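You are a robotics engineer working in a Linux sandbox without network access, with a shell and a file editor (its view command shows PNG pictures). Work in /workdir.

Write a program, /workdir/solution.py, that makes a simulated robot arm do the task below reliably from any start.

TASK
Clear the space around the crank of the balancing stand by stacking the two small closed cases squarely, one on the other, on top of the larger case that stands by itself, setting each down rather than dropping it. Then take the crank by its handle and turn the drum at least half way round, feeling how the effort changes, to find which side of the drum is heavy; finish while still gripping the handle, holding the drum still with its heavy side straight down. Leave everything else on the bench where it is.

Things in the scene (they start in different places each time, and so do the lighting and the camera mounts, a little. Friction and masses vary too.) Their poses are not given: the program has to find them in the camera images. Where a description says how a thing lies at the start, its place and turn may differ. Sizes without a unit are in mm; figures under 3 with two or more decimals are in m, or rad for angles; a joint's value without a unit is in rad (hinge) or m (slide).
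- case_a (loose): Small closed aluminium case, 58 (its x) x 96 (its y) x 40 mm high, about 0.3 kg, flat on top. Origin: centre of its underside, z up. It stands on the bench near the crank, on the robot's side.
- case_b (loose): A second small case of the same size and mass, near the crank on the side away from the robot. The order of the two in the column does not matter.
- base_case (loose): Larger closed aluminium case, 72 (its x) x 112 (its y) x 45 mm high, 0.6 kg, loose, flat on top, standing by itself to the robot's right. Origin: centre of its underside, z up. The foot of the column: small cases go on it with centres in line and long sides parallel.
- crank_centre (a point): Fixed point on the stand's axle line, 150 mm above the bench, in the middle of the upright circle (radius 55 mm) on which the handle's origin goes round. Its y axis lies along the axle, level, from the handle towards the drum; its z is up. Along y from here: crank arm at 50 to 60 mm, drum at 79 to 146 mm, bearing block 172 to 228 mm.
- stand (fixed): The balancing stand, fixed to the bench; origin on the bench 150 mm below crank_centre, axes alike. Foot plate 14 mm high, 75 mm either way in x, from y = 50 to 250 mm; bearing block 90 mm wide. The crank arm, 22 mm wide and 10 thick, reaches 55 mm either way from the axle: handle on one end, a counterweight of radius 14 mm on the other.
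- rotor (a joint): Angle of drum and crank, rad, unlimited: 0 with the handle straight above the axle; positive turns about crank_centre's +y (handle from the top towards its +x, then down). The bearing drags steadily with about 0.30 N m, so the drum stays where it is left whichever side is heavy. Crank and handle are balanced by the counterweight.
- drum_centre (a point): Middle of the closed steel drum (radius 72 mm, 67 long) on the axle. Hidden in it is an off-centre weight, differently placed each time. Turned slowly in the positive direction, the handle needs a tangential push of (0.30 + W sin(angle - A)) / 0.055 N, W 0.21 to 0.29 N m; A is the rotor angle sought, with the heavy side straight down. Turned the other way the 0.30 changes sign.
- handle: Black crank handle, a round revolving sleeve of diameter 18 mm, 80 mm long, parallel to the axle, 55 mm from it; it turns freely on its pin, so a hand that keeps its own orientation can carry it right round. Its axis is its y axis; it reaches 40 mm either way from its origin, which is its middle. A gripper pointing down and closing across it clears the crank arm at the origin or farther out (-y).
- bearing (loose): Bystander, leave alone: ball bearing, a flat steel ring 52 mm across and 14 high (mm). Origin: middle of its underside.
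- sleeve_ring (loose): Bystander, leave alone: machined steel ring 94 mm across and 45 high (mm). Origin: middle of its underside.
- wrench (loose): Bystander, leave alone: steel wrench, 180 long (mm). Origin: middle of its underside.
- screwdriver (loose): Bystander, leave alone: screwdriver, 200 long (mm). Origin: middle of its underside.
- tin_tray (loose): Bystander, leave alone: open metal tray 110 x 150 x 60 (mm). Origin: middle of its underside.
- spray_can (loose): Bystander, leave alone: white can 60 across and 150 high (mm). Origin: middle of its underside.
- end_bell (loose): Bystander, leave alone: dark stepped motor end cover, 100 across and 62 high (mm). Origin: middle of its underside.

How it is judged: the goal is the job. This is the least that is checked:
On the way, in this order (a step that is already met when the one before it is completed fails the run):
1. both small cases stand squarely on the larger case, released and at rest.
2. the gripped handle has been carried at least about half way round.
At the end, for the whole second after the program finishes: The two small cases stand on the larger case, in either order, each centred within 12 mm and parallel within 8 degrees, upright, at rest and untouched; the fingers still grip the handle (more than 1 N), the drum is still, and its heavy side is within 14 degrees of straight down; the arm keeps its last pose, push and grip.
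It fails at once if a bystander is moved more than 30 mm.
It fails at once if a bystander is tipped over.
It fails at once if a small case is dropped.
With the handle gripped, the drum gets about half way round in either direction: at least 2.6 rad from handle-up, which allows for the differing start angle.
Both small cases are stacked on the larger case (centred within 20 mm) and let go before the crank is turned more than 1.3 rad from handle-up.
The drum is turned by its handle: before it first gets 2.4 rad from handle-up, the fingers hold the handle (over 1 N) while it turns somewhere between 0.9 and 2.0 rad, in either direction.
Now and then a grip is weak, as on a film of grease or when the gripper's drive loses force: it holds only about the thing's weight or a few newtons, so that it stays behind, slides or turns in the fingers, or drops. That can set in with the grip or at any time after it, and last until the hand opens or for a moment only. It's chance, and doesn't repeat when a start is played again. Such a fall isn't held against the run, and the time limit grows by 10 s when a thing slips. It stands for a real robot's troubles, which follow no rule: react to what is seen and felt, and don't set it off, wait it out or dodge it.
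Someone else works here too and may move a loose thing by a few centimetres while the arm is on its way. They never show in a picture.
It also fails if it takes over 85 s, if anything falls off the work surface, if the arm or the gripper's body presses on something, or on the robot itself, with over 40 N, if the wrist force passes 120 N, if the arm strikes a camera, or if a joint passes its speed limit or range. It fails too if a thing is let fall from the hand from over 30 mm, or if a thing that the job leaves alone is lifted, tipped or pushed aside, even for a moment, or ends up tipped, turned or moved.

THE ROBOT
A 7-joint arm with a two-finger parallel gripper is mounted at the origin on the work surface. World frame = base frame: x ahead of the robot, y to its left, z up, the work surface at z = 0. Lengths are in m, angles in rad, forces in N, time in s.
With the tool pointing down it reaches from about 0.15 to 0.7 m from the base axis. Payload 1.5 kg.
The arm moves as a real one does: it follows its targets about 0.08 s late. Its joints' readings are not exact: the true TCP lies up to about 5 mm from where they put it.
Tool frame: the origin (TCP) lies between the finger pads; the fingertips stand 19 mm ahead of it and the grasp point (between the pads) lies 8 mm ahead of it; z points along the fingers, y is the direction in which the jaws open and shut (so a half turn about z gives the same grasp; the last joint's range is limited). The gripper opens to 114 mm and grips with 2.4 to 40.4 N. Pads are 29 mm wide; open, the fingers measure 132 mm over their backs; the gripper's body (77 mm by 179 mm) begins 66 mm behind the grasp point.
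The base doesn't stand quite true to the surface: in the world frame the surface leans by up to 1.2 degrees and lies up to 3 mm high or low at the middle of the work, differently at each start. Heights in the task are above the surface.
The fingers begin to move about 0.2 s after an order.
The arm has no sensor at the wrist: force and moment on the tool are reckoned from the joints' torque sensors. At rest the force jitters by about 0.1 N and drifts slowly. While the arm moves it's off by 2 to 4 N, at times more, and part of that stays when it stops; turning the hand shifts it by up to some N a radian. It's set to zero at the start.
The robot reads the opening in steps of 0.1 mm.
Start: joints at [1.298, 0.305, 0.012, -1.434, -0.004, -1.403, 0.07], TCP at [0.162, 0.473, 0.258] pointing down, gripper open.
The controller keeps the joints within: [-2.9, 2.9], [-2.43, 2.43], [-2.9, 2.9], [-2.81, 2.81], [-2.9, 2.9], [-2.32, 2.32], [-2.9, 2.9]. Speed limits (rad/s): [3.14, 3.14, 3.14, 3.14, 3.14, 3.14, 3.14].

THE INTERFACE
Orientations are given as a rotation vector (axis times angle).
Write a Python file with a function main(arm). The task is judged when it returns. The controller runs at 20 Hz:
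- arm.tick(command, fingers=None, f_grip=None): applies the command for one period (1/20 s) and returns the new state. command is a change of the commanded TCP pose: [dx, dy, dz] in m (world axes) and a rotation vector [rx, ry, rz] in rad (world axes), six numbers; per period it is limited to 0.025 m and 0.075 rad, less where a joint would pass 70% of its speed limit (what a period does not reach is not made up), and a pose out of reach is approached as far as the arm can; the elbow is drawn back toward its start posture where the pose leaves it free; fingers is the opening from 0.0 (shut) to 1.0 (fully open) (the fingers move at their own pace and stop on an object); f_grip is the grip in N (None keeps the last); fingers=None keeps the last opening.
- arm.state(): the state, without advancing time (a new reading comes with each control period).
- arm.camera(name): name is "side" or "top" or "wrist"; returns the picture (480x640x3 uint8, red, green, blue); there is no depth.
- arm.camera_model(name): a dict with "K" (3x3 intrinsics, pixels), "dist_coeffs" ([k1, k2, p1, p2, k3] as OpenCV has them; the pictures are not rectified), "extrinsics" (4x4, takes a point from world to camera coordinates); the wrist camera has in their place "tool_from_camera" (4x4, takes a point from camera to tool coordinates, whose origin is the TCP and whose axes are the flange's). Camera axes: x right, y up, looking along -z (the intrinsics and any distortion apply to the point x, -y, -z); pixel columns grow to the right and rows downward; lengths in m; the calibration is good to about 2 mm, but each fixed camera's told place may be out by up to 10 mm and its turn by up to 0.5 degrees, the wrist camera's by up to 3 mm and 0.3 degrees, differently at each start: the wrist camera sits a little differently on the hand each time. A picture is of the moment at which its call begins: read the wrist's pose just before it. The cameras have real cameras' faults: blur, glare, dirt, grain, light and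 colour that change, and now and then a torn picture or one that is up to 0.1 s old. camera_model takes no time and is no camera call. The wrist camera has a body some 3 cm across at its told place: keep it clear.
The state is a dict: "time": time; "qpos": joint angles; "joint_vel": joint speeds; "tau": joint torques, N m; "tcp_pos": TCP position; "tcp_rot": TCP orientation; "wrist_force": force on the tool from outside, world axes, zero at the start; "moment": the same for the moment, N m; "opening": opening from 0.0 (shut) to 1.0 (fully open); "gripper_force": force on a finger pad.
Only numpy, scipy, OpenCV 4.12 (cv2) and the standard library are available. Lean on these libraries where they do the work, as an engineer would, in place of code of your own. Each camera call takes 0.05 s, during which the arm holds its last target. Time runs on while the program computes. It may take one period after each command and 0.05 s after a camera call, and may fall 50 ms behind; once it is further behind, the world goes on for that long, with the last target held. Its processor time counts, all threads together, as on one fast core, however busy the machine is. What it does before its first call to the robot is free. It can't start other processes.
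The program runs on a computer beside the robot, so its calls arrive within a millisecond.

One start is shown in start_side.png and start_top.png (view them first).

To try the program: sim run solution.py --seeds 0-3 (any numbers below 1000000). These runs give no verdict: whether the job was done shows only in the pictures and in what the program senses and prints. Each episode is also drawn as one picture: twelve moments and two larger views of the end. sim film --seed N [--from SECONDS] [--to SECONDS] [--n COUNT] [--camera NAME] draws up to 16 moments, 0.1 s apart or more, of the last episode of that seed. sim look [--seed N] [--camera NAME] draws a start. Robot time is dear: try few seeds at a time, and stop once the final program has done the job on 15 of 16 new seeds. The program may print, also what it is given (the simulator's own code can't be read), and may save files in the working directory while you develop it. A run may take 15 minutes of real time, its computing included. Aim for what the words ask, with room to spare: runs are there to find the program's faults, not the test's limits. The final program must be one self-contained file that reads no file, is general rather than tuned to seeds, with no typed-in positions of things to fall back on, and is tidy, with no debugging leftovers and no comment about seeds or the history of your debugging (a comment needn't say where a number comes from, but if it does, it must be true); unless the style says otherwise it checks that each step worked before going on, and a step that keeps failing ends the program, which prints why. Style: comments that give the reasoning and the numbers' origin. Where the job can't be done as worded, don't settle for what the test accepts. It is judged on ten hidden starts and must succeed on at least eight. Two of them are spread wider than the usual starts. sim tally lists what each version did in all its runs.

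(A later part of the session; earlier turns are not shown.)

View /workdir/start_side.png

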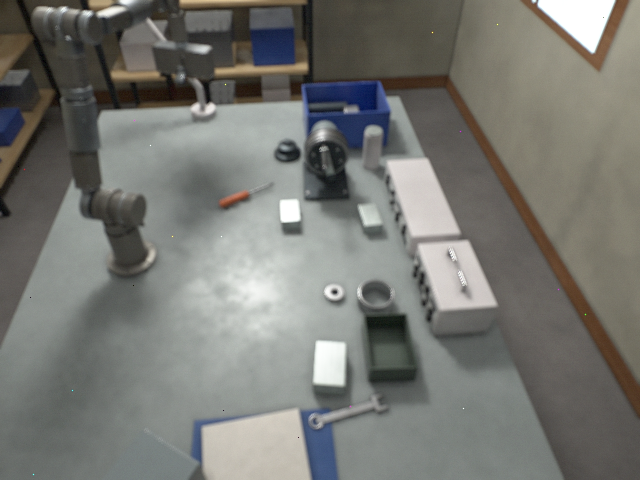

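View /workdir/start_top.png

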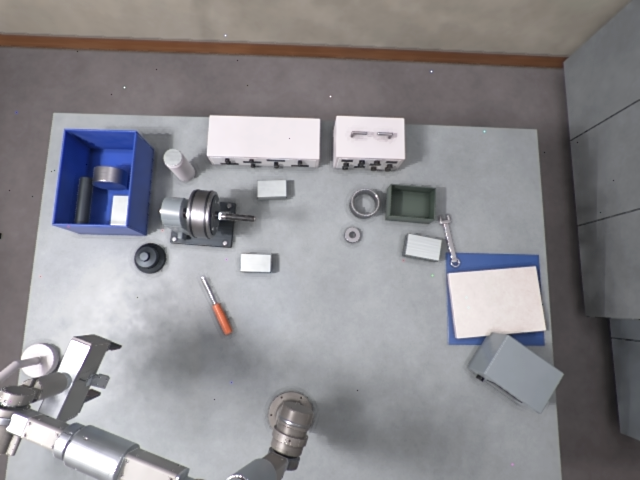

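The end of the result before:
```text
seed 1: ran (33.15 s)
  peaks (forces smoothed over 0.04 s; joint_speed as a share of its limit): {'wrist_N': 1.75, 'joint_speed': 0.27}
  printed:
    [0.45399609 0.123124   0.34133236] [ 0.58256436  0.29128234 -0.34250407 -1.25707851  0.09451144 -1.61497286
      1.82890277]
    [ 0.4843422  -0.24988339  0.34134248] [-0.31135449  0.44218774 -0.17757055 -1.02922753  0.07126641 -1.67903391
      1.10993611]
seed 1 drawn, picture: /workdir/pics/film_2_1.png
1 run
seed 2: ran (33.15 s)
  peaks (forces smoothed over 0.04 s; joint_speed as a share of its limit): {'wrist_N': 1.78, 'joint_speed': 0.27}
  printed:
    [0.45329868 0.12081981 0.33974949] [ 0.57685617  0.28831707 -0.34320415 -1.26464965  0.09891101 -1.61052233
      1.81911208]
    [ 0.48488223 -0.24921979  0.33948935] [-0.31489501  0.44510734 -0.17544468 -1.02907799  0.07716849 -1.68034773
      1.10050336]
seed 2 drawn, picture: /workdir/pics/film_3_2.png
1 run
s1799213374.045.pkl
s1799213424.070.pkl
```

```bash
cd /workdir; cat > dev/plot.py <<'E'
import cv2,numpy as np
COL=[(0,0,220),(0,160,0),(220,0,0),(0,160,200),(200,0,200),(160,160,0),(0,0,0)]
def panel(x,ys,title='',w=1500,h=260):
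    im=np.full((h,w,3),255,np.uint8); ys=np.array(ys,float).reshape(len(x),-1); x=np.array(x,float)
    lo,hi=np.nanmin(ys),np.nanmax(ys); hi+=1e-9
    X=lambda v:60+(v-x.min())/(np.ptp(x)+1e-9)*(w-70); Y=lambda v:h-20-(v-lo)/(hi-lo)*(h-40)
    for v in np.linspace(lo,hi,6):
        cv2.line(im,(60,int(Y(v))),(w,int(Y(v))),(225,)*3);cv2.putText(im,f'{v:.3g}',(2,int(Y(v))),0,.4,(0,0,0))
    for v in np.linspace(x.min(),x.max(),16):
        cv2.line(im,(int(X(v)),0),(int(X(v)),h),(225,)*3);cv2.putText(im,f'{v:.3g}',(int(X(v))-10,h-4),0,.4,(0,0,0))
    for k in range(ys.shape[1]): cv2.polylines(im,[np.c_[X(x),Y(ys[:,k])].astype(np.int32)],False,COL[k%7],1,cv2.LINE_AA)
    cv2.putText(im,title,(70,14),0,.5,(0,0,0)); return im
E
cat > dev/v1.py <<'E'
import pickle,glob,cv2,numpy as np
from plot import *
ds=[pickle.load(open(f,'rb')) for f in sorted(glob.glob('data/s*.pkl'))]
rows=[np.hstack([d['pics'][i]['im'][...,::-1] for i in (4,6,7)]) for d in ds]
cv2.imwrite('m.png',np.vstack(rows))
P=[]
for d in ds:
    g=lambda k:np.array([l[k] for l in d['log']])
    t=g('time')
    P+= [panel(t,g('wrist_force'),'F'),panel(t,g('moment'),'M',h=160),panel(t,np.clip((g('tcp_pos')-g('cmd'))*1e3,-10,10),'err',h=200)]
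P+=[panel(t,g('joint_vel'),'qd')]
cv2.imwrite('p.png',np.vstack(P))
E
python3 dev/v1.py
```

View /workdir/m.png

View /workdir/p.png

View /workdir/pics/film_3_2.png

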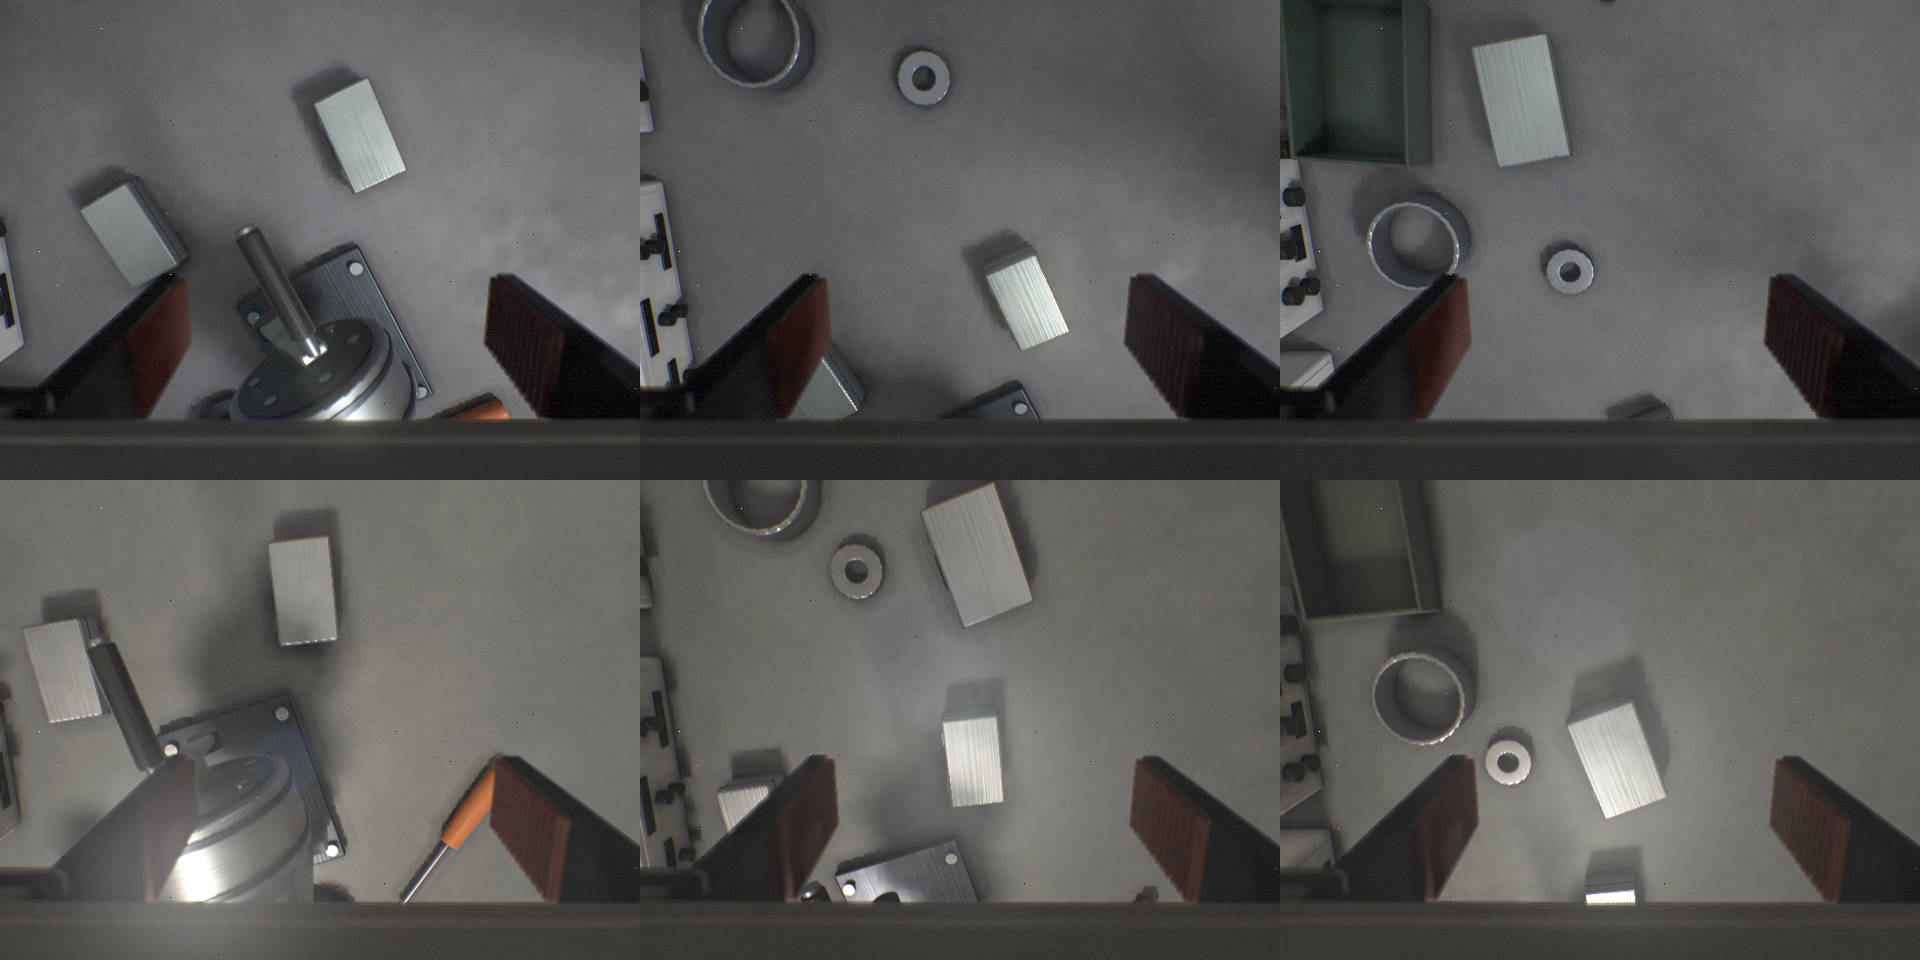

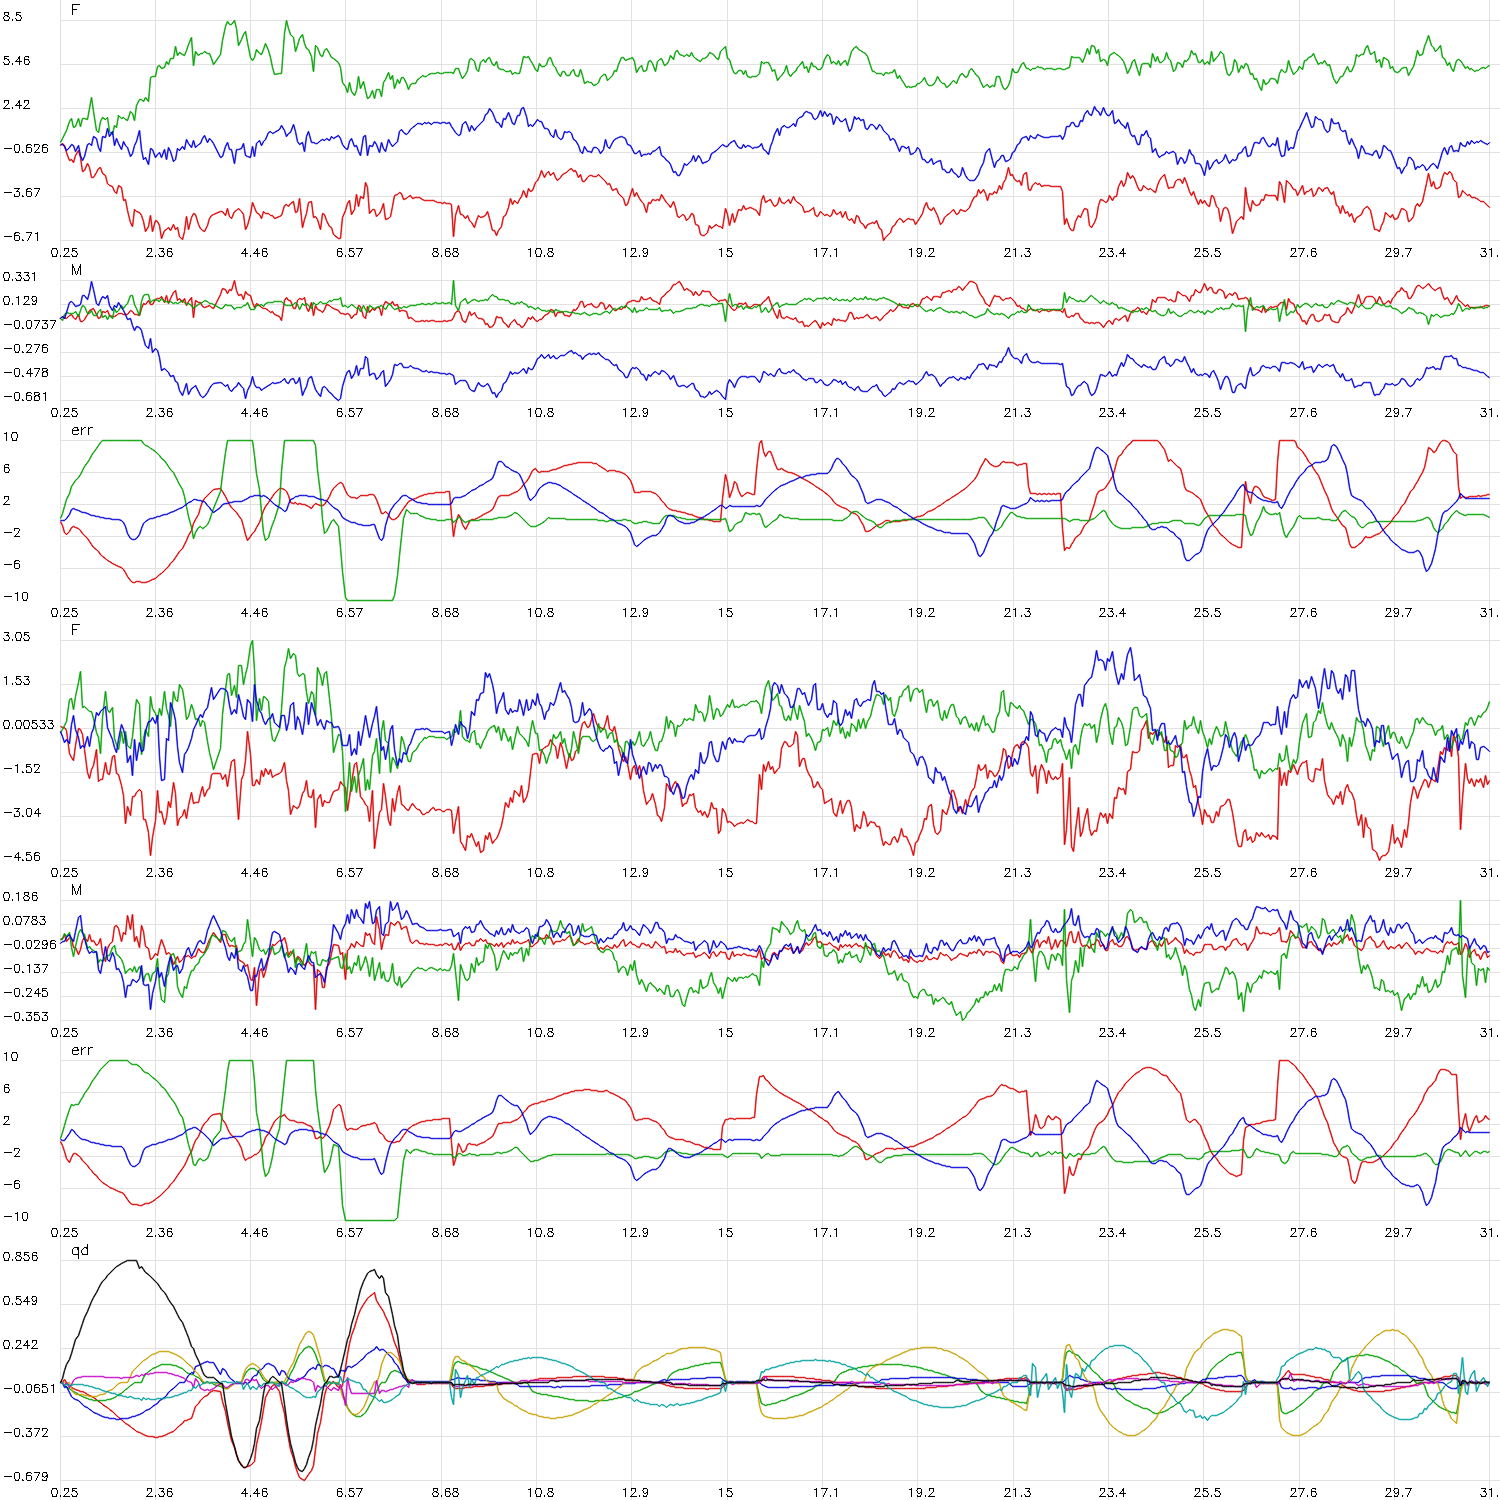

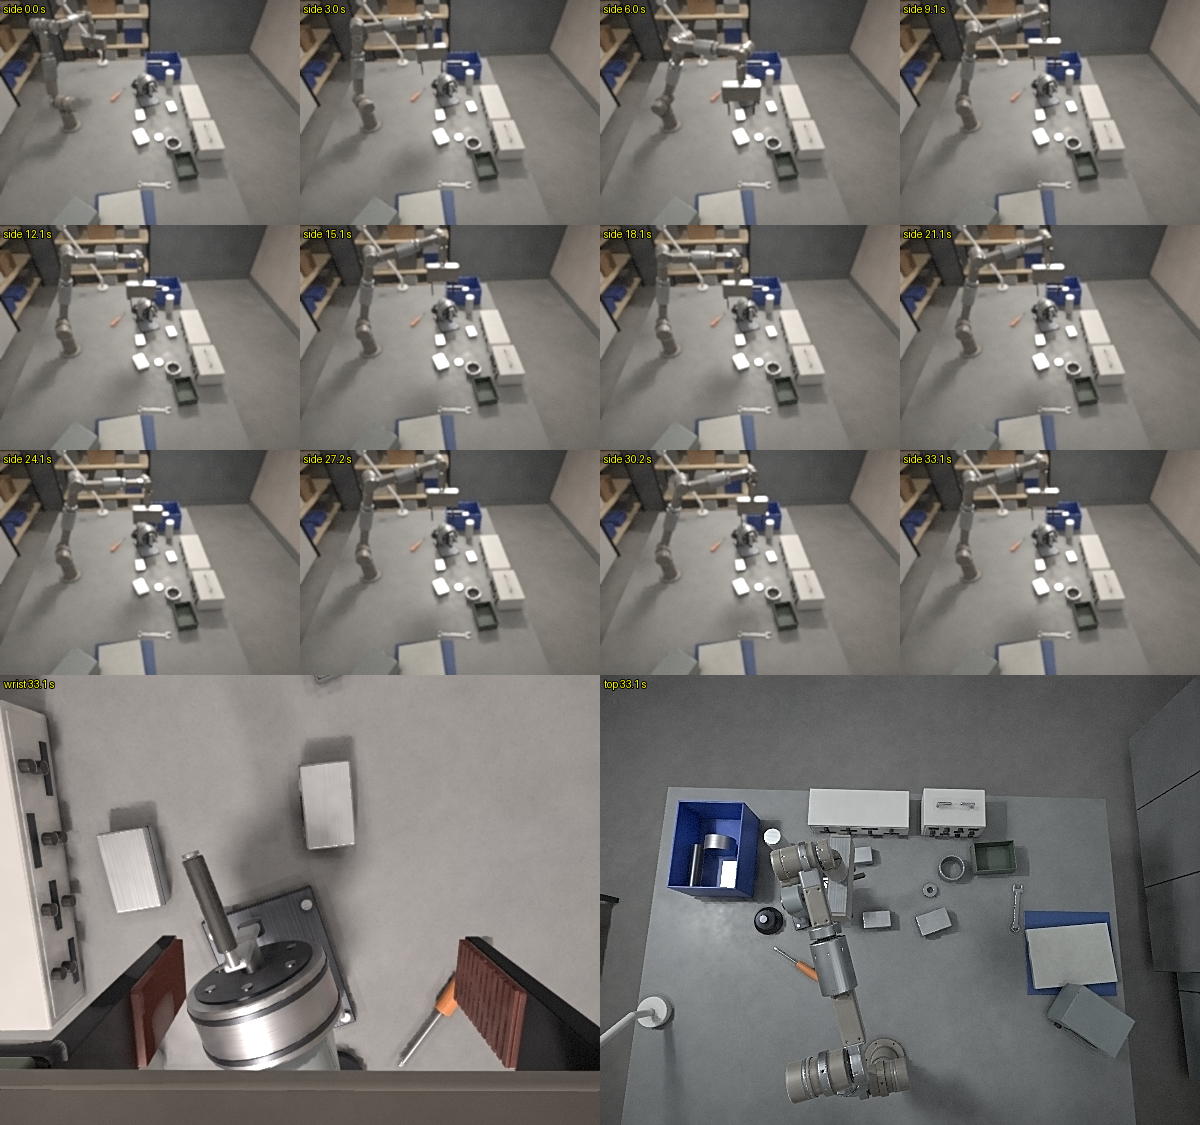

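```bash
cd /workdir; cat > dev/v2.py <<'E'
import pickle,glob,cv2,numpy as np
from plot import *
np.set_printoptions(precision=2,suppress=True,linewidth=150)
ds=[pickle.load(open(f,'rb')) for f in sorted(glob.glob('data/s*.pkl'))][:2]
P=[]
for d in ds:
    for tag in ['61','6-1','41','4-1']:
        L=[l for l in d['log'] if l['tag']==tag]
        g=lambda k:np.array([l[k] for l in L])
        p=g('tcp_pos');c=p.mean(0);a=np.arctan2(p[:,0]-c[0],p[:,2]-c[2]);F=g('wrist_force')
        ft=F[:,0]*np.cos(a)-F[:,2]*np.sin(a)
        A=np.c_[a*0+1,np.cos(a),-np.sin(a)]
        x=np.linalg.lstsq(A,ft,rcond=None)[0]
        print(tag,x,'meanF',F.mean(0),'res',np.std(ft-A@x))
    L=d['log'];t=g('time')
    T=g('tau')
    P+=[panel(t,T[:,[1,3]]-T[-1,[1,3]],'tau24'),panel(t,T[:,[0,2,4,5,6]],'tau')]
cv2.imwrite('p.png',np.vstack(P))
E
python3 dev/v2.py
```

View /workdir/p.png

```text
61 [-1.54 -4.28  0.48] meanF [-4.01  5.32  0.18] res 0.5723511832065209
6-1 [ 1.52 -4.5  -0.13] meanF [-4.53  4.86  0.01] res 0.6285895852713123
41 [-1.56 -4.22  0.26] meanF [-3.92  5.67  0.1 ] res 0.5306491770012592
4-1 [ 1.35 -3.9  -0.3 ] meanF [-3.97  5.54 -0.26] res 0.5013898267225259
61 [-1.55 -1.95 -0.13] meanF [-1.99 -0.22 -0.22] res 0.5243133277645111
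6-1 [ 1.61 -2.25 -0.65] meanF [-2.32  0.51 -0.38] res 0.511934239124103
41 [-1.78 -1.82  0.25] meanF [-2.16 -0.21  0.26] res 0.6373924161823035
4-1 [ 1.44 -2.4  -0.15] meanF [-2.36 -0.27  0.13] res 0.5332393518050471
```

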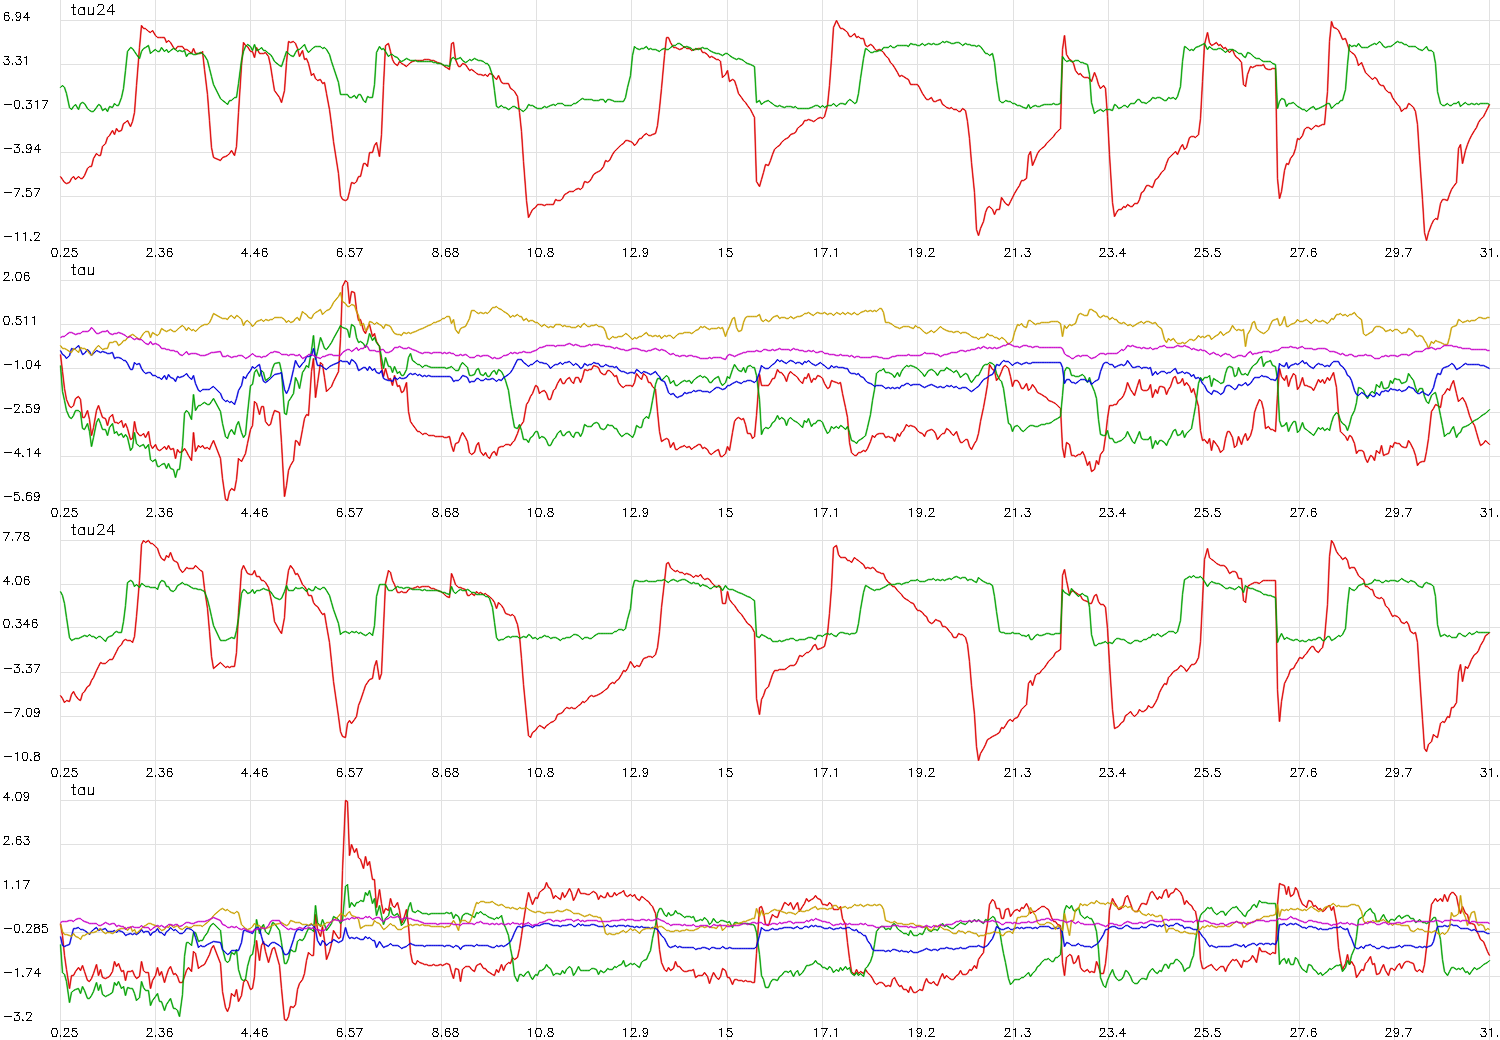

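```bash
cd /workdir; mkdir -p looks; for s in $(seq 1 60); do f=$(sim look --seed $s --camera top | awk '{print $2}'); mv $f looks/top_$s.png; done; python3 -c "
import cv2,numpy as np,pickle,glob
ims=[cv2.resize(cv2.imread(f'looks/top_{i}.png')[130:340,120:490],None,fx=1.3,fy=1.3) for i in range(7,31)]
cv2.imwrite('m.png',np.vstack([np.hstack(ims[i:i+4]) for i in range(0,24,4)]))
d=pickle.load(open(sorted(glob.glob('data/s*'))[1],'rb'))
a=cv2.resize(d['pics'][0]['im'][300:480,0:200,::-1],None,fx=4,fy=4,interpolation=2)
b=cv2.resize(d['pics'][1]['im'][0:180,80:280,::-1],None,fx=4,fy=4,interpolation=2)
cv2.imwrite('p.png',np.hstack([a,b]))
"; sim film --seed 2 --from 9 --to 14 --n 4 --camera side
```

View /workdir/m.png

View /workdir/p.png

```text
picture: /workdir/pics/part_0_2.png
```

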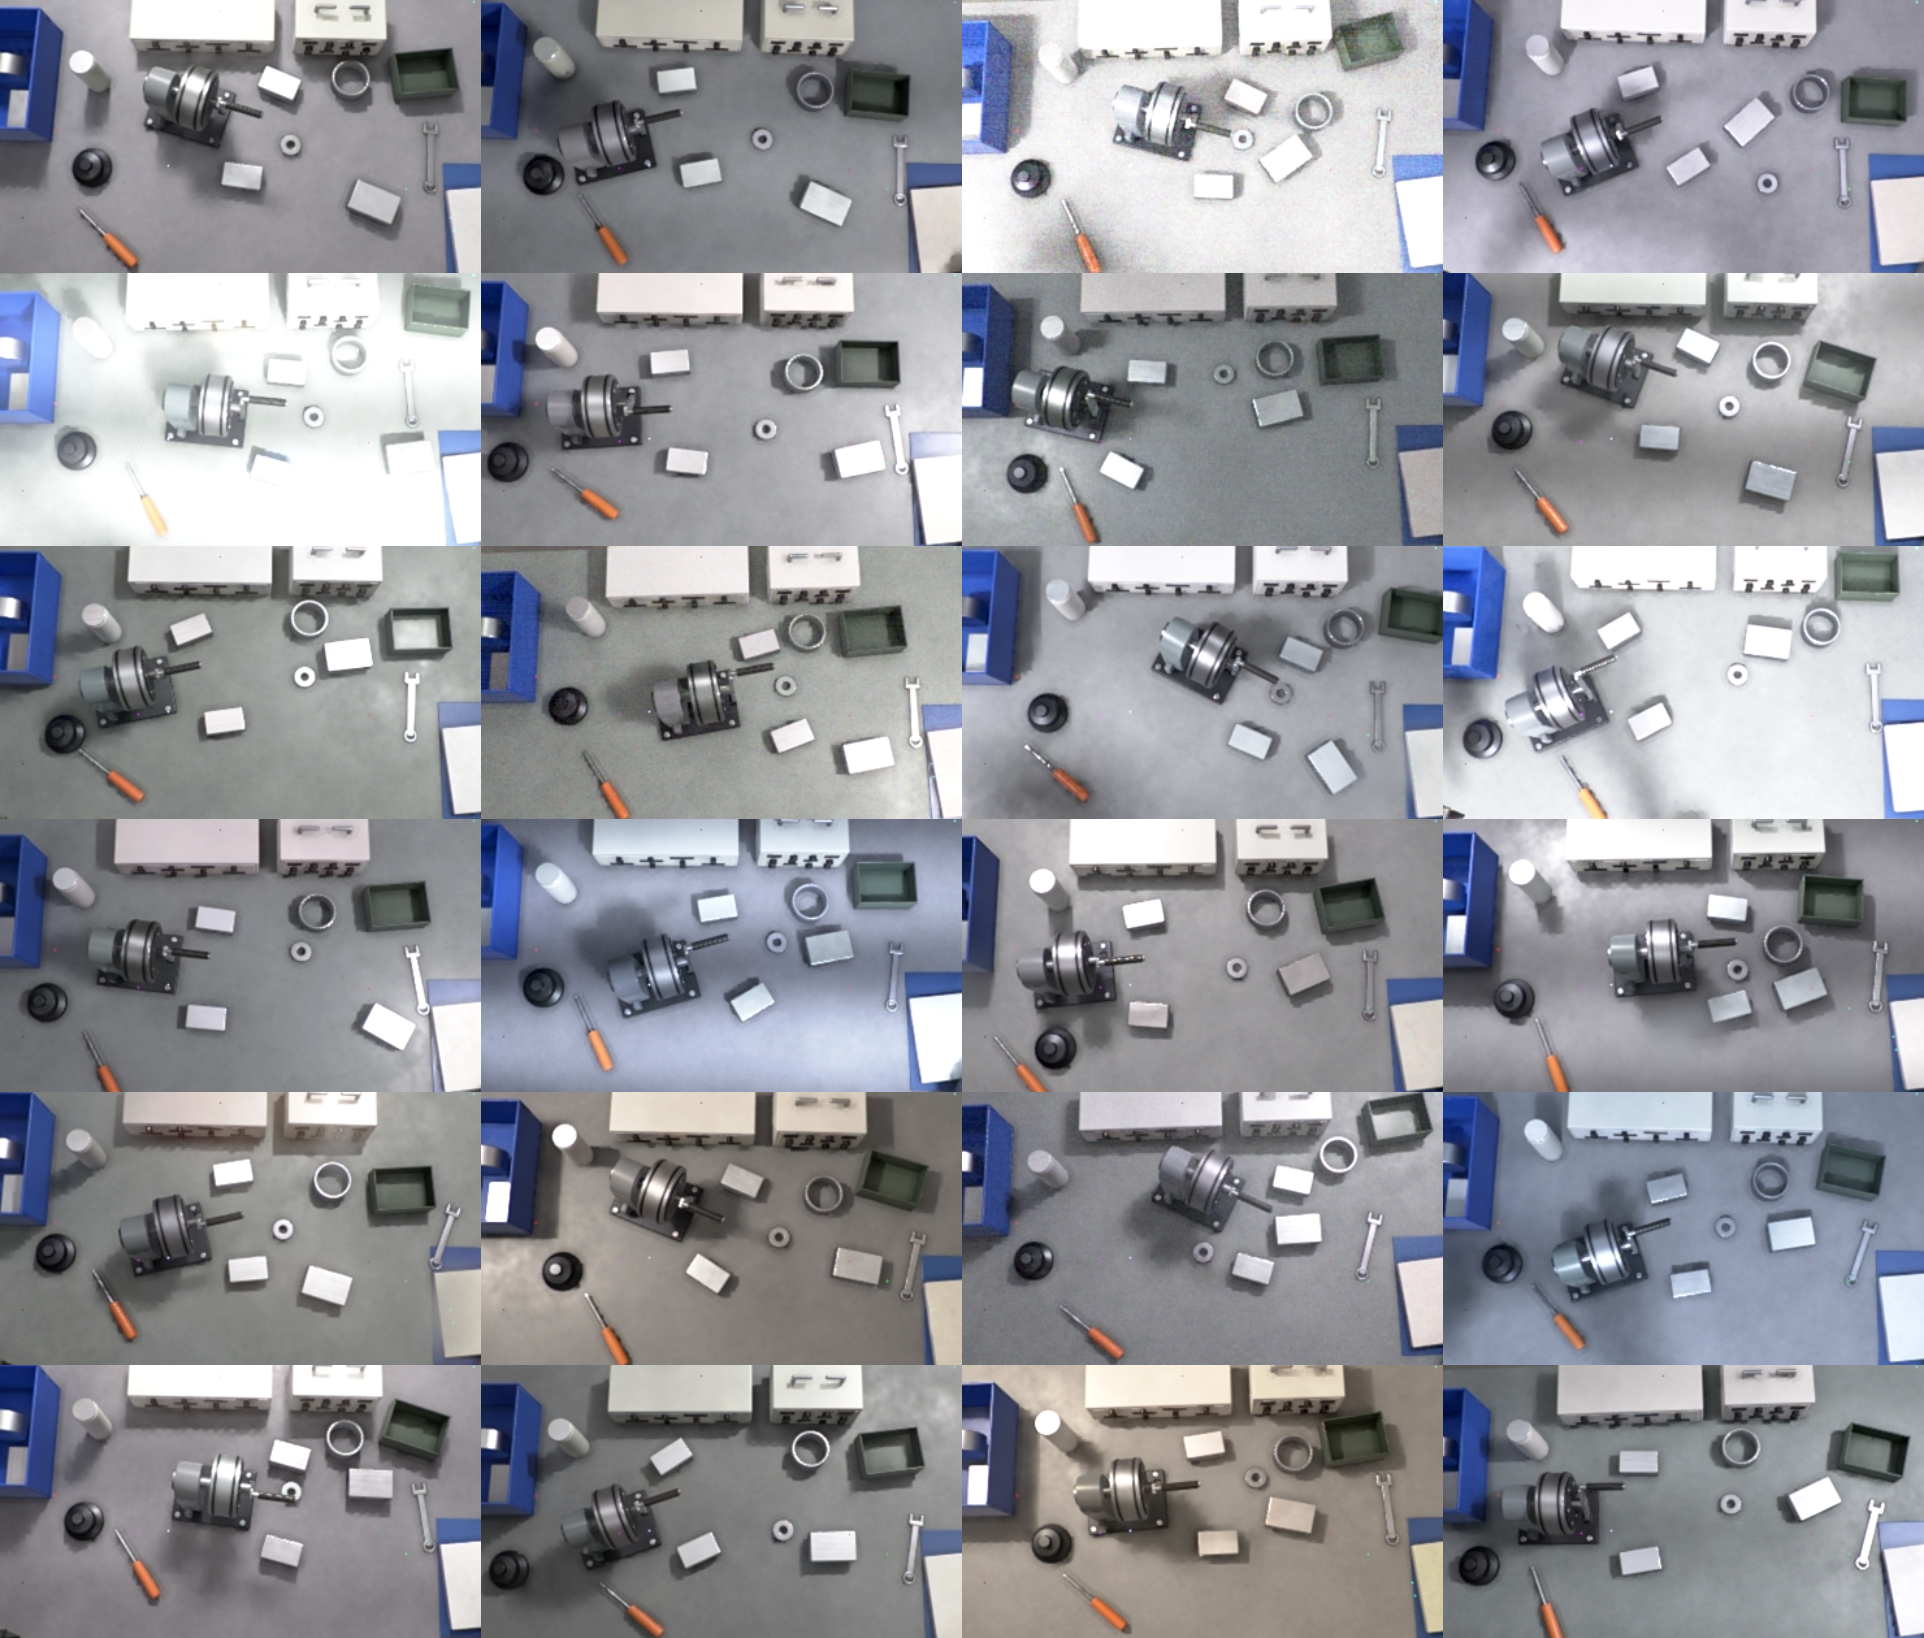

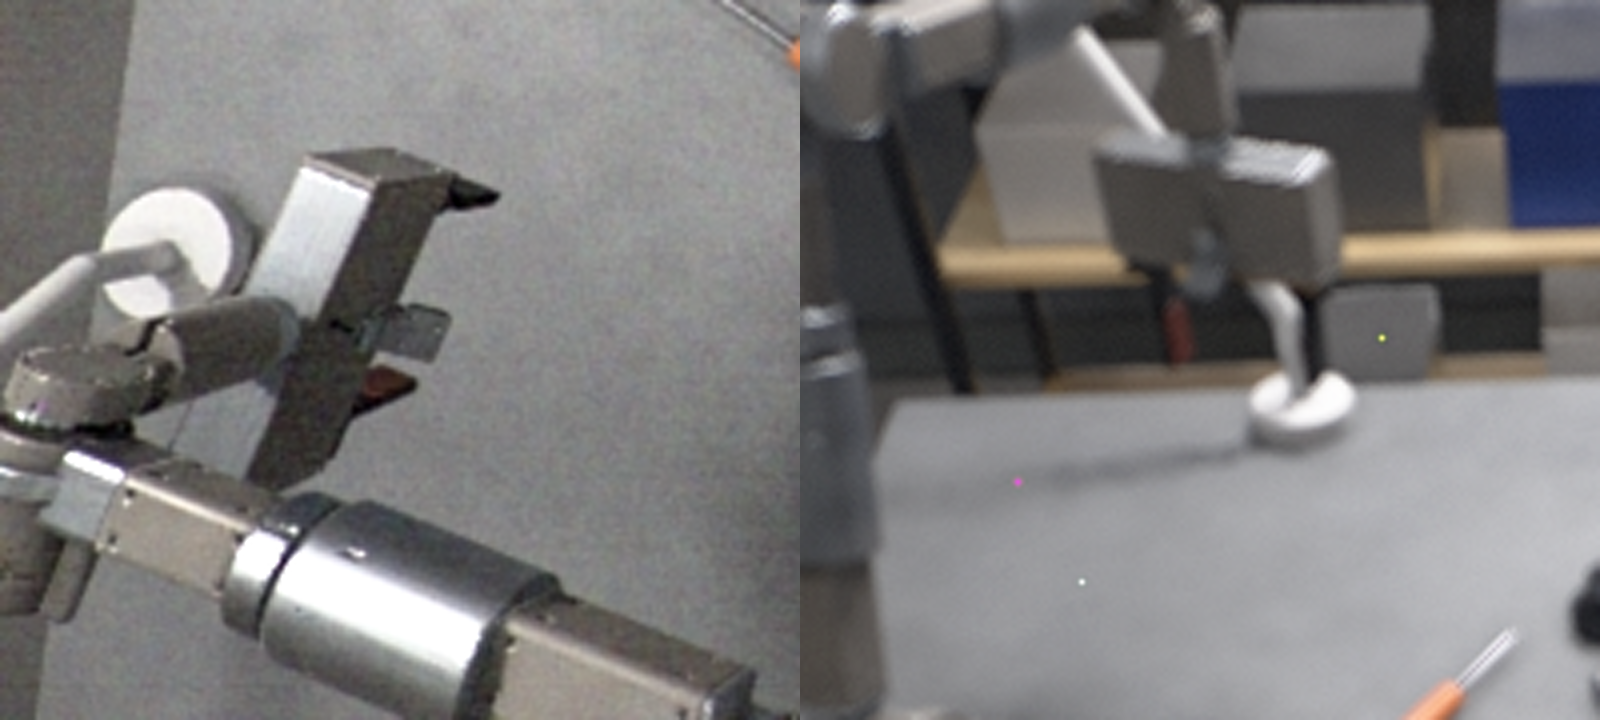

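```bash
cd /workdir; cat > dev/v3.py <<'E'
import pickle,glob,cv2,numpy as np
from scipy.spatial.transform import Rotation as Rot
np.set_printoptions(precision=4,suppress=True,linewidth=150)
ds=[pickle.load(open(f,'rb')) for f in sorted(glob.glob('data/s*.pkl'))][:2]
def PM(d,i):
    p=d['pics'][i];m=d['models'][p['cam']]
    if p['cam']=='wrist':
        T=np.eye(4);T[:3,:3]=Rot.from_rotvec(p['s']['tcp_rot']).as_matrix();T[:3,3]=p['s']['tcp_pos'];E=np.linalg.inv(T@m['tool_from_camera'])
    else:E=m['extrinsics']
    return cv2.undistort(p['im'][...,::-1].copy(),m['K'],m['dist_coeffs']),m['K']@np.diag([1,-1,-1.])@E[:3]
def rect(d,i,z,x0=.9,y0=.4,res=.001,sz=(800,600)):
    im,P=PM(d,i);H=P@np.array([[0,-res,x0],[-res,0,y0],[0,0,z],[0,0,1]])
    return cv2.warpPerspective(im,H,sz,flags=cv2.INTER_CUBIC|cv2.WARP_INVERSE_MAP)
for d in ds: print(d['models'])
d=ds[1]
cv2.imwrite('m.png',np.vstack([np.hstack([rect(d,0,z),rect(d,1,z)]) for z in (0,.09)]))
cv2.imwrite('p.png',np.vstack([np.hstack([rect(d,i,.014,.7,.4,.0005,(800,700)) for i in (4,6)]) for d in ds]))
E
python3 dev/v3.py
```

View /workdir/m.png

View /workdir/p.png

```text
{'top': {'K': array([[393.66,   0.  , 311.07],
       [  0.  , 392.64, 241.75],
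       [  0.  ,   0.  ,   1.  ]]), 'dist_coeffs': array([-0.0514,  0.0538, -0.0002,  0.0007, -0.0175]), 'extrinsics': array([[-0.0198, -0.9998, -0.0056, -0.0106],
       [ 0.9858, -0.0205,  0.1668, -0.542 ],
       [-0.1669, -0.0022,  0.986 , -1.2116],
       [ 0.    ,  0.    ,  0.    ,  1.    ]])}, 'side': {'K': array([[489.59,   0.  , 316.41],
       [  0.  , 489.59, 217.19],
       [  0.  ,   0.  ,   1.  ]]), 'dist_coeffs': array([0., 0., 0., 0., 0.]), 'extrinsics': array([[ 0.9955, -0.0864, -0.0391, -0.5274],
       [ 0.0874,  0.6759,  0.7318, -0.124 ],
       [-0.0368, -0.7319,  0.6804, -1.4294],
       [ 0.    ,  0.    ,  0.    ,  1.    ]])}, 'wrist': {'K': array([[460.33,   0.  , 321.54],
       [  0.  , 460.23, 236.64],
       [  0.  ,   0.  ,   1.  ]]), 'dist_coeffs': array([ 0.007 , -0.0472, -0.0008,  0.0008,  0.0321]), 'tool_from_camera': array([[ 0.0005,  0.9697,  0.2445,  0.0684],
       [ 1.    , -0.0008,  0.0008, -0.0064],
       [ 0.0009,  0.2445, -0.9697, -0.1464],
       [ 0.    ,  0.    ,  0.    ,  1.    ]])}}
{'top': {'K': array([[393.66,   0.  , 311.07],
       [  0.  , 392.64, 241.75],
       [  0.  ,   0.  ,   1.  ]]), 'dist_coeffs': array([-0.0514,  0.0538, -0.0002,  0.0007, -0.0175]), 'extrinsics': array([[ 0.0137, -0.9998,  0.0128, -0.0496],
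       [ 0.9829,  0.0158,  0.1836, -0.5519],
       [-0.1837,  0.0101,  0.9829, -1.209 ],
       [ 0.    ,  0.    ,  0.    ,  1.    ]])}, 'side': {'K': array([[489.59,   0.  , 316.41],
       [  0.  , 489.59, 217.19],
       [  0.  ,   0.  ,   1.  ]]), 'dist_coeffs': array([0., 0., 0., 0., 0.]), 'extrinsics': array([[ 0.9971, -0.0744,  0.0153, -0.5501],
       [ 0.0395,  0.681 ,  0.7313, -0.0923],
       [-0.0648, -0.7285,  0.6819, -1.4267],
       [ 0.    ,  0.    ,  0.    ,  1.    ]])}, 'wrist': {'K': array([[460.33,   0.  , 321.54],
       [  0.  , 460.23, 236.64],
       [  0.  ,   0.  ,   1.  ]]), 'dist_coeffs': array([ 0.007 , -0.0472, -0.0008,  0.0008,  0.0321]), 'tool_from_camera': array([[ 0.0005,  0.9697,  0.2445,  0.0684],
       [ 1.    , -0.0008,  0.0008, -0.0064],
       [ 0.0009,  0.2445, -0.9697, -0.1464],
       [ 0.    ,  0.    ,  0.    ,  1.    ]])}}
```

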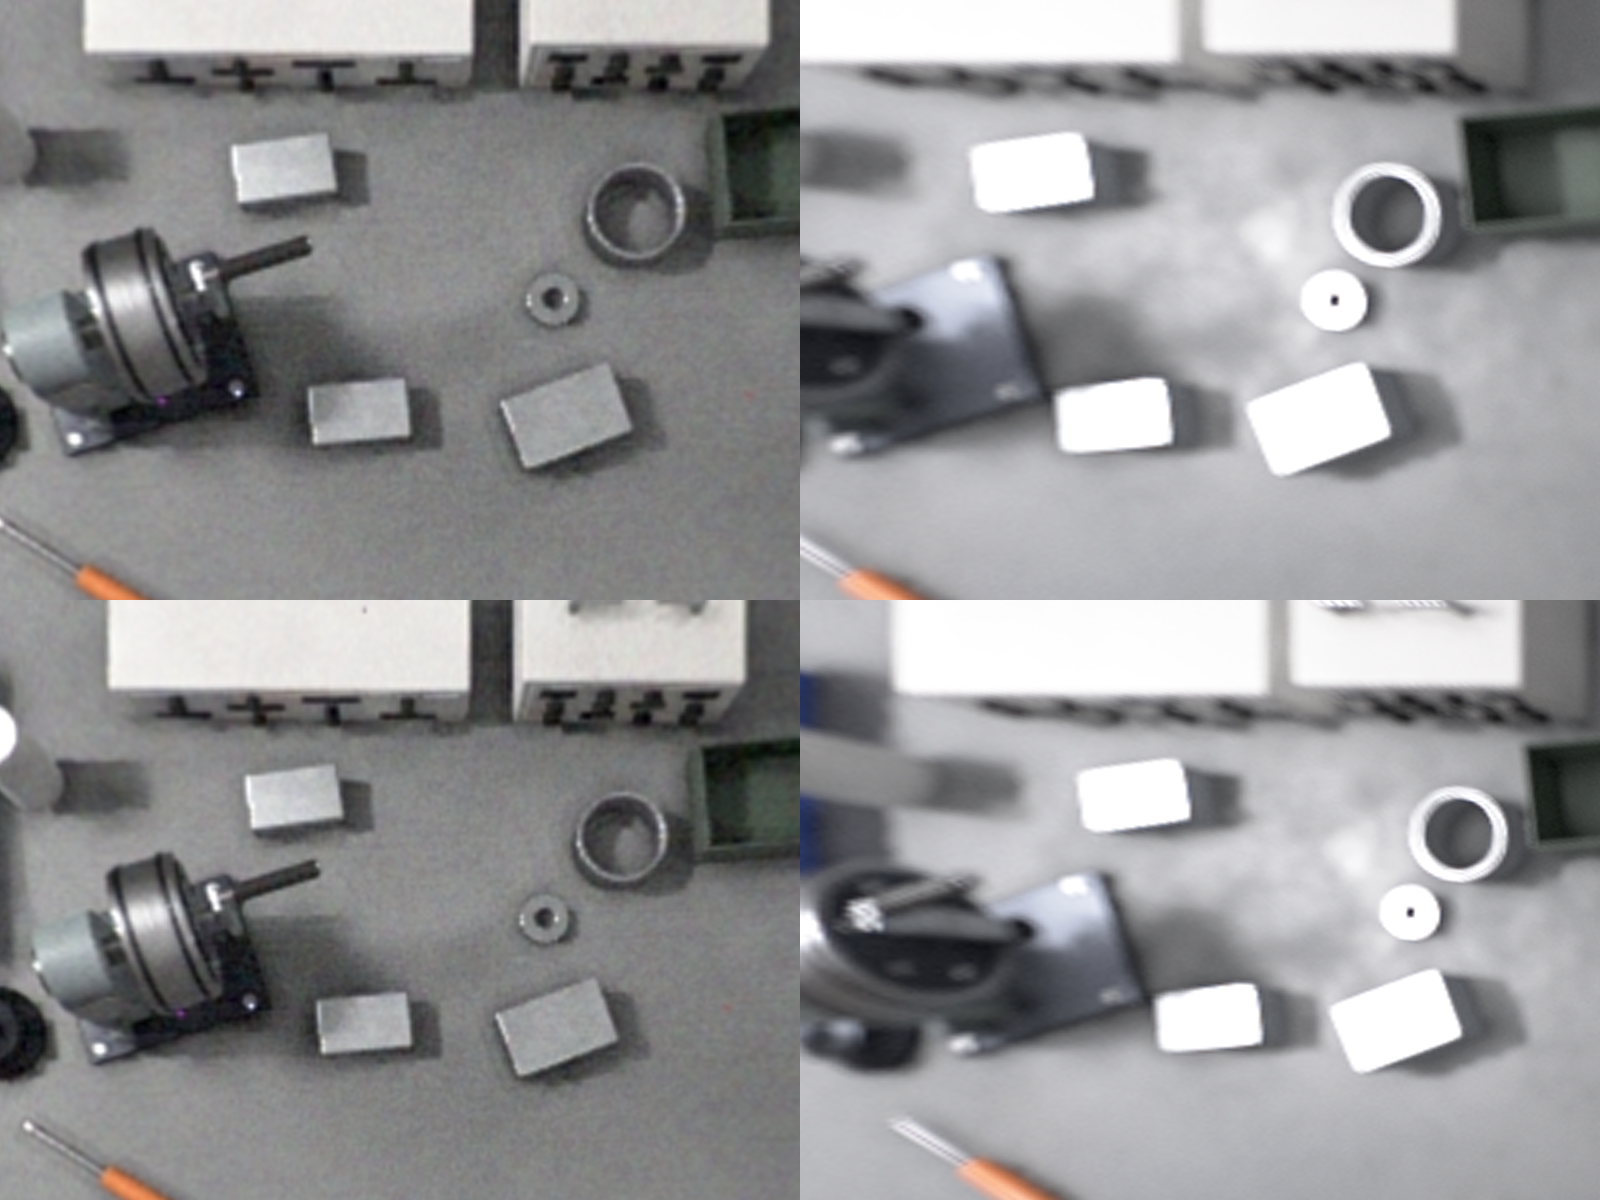

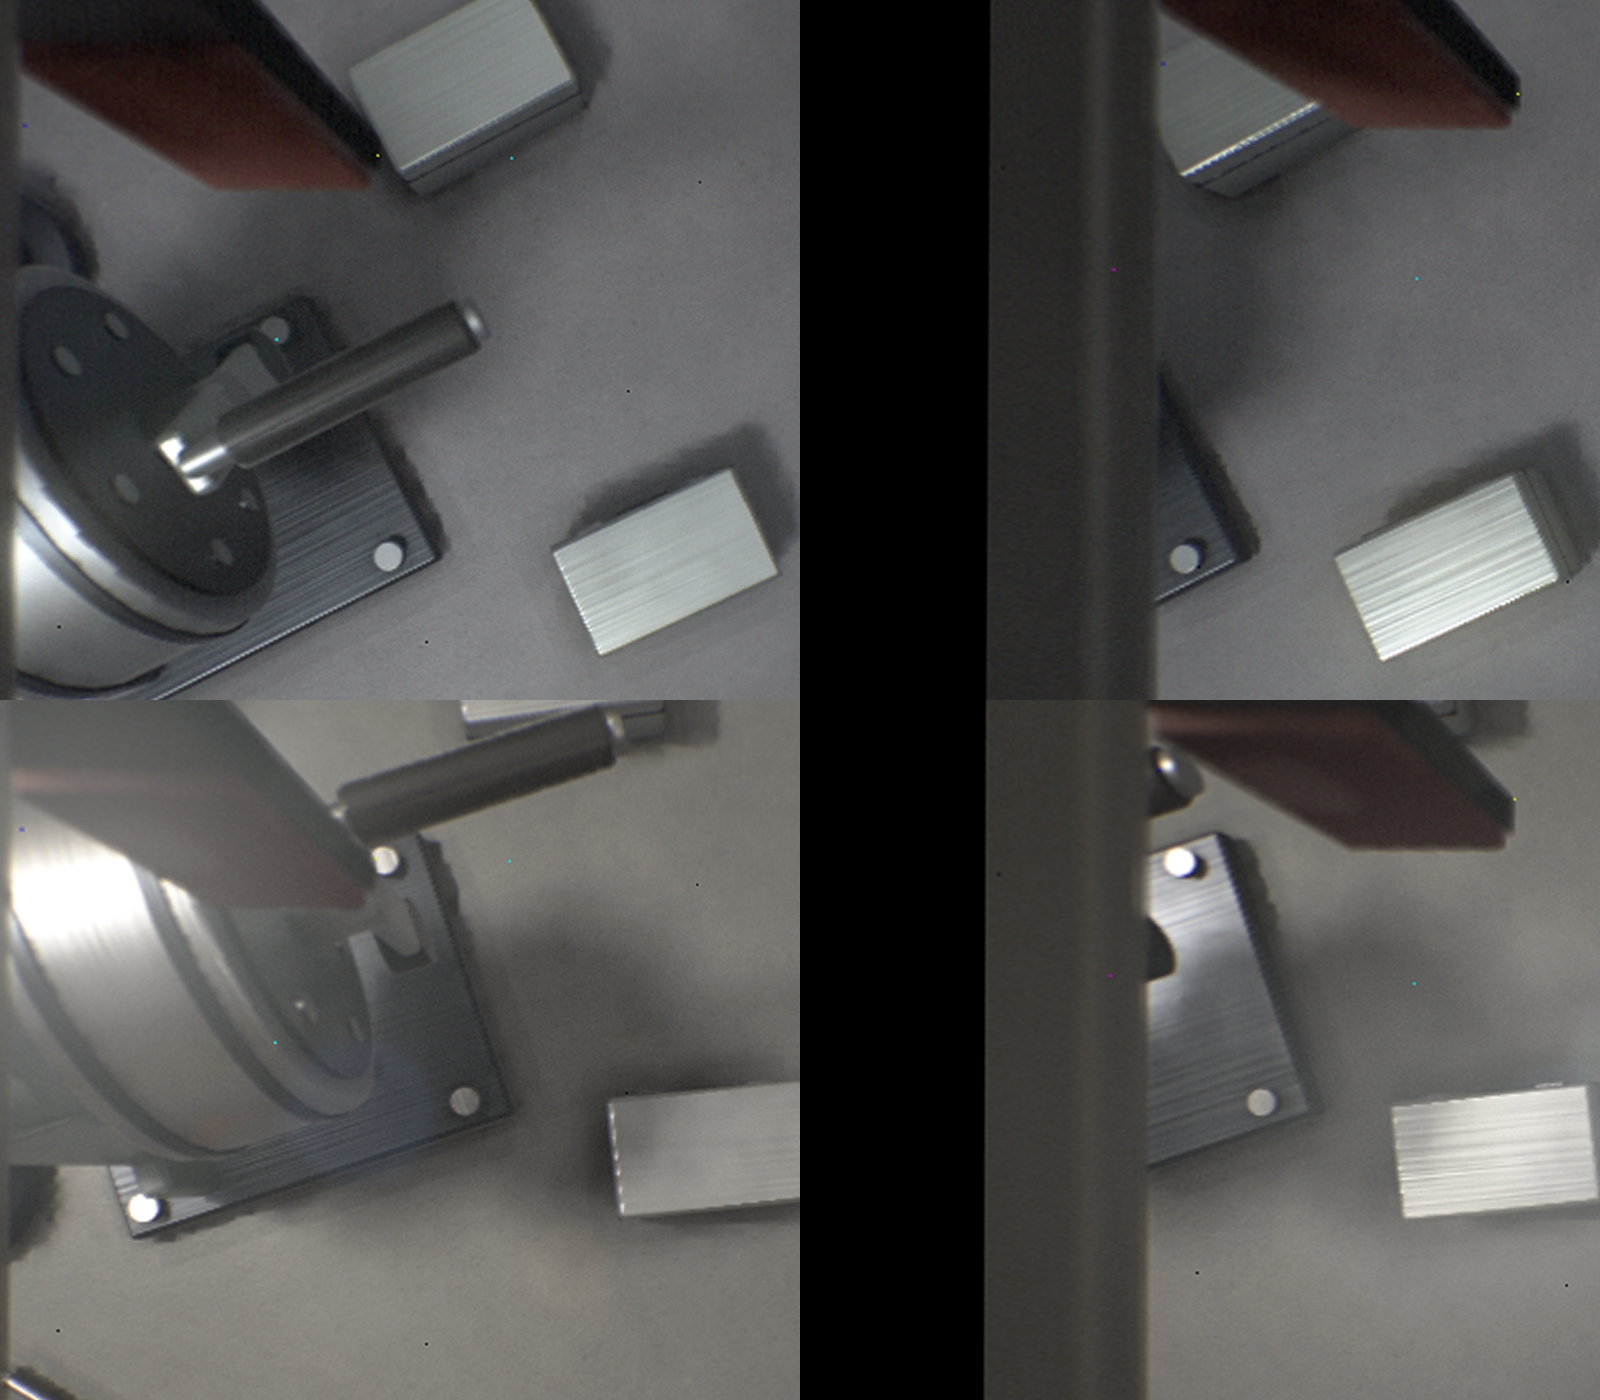

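```bash
cd /workdir; cat > dev/kin.py <<'E'
import pickle,glob,numpy as np
from scipy.spatial.transform import Rotation as Rot
from scipy.optimize import least_squares
import itertools
np.set_printoptions(precision=4,suppress=True,linewidth=150)
ds=[pickle.load(open(f,'rb')) for f in sorted(glob.glob('data/s*.pkl'))][:2]
L=ds[0]['log'][::3];q=np.array([l['qpos'] for l in L]);p=np.array([l['tcp_pos'] for l in L]);R=Rot.from_rotvec([l['tcp_rot'] for l in L])
best=[]
for sg in itertools.product([1,-1],repeat=6):
    sg=(1,)+sg;r=Rot.identity(len(q));Rs=[]
    for i,a in enumerate('zyzyzyz'): r=r*Rot.from_euler(a,sg[i]*q[:,i]);Rs.append(r)
    e=(r.inv()*R);best.append(((e*e.mean().inv()).magnitude().mean(),sg,e.mean().as_rotvec(),Rs))
best.sort(key=lambda b:b[0]);print([b[:3] for b in best[:3]])
Rs=best[0][3]
cols=[np.tile([0,0,1.],(len(q),1)),Rs[2].apply([0,0,1]),Rs[2].apply([1,0,0]),Rs[3].apply([0,0,1]),Rs[3].apply([1,0,0]),Rs[5].apply([0,0,1])]
A=np.stack([c.ravel() for c in cols],1);x=np.linalg.lstsq(A,p.ravel(),rcond=None)[0];print(x,np.std(A@x-p.ravel()))
E
python3 dev/kin.py
```

```text
[(np.float64(4.129686017817305e-16), (1, 1, 1, -1, 1, -1, 1), array([-0.    ,  0.    ,  3.1416])), (np.float64(0.004290024848685198), (1, -1, 1, 1, 1, 1, 1), array([-0.0097, -0.0118,  3.1416])), (np.float64(0.05620399192425347), (1, -1, 1, 1, -1, 1, 1), array([ 0.0027,  0.0312, -3.1386]))]
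[5.7845 0.4742 0.0059 0.3782 0.0026 5.9126] 0.01572831739230328
```

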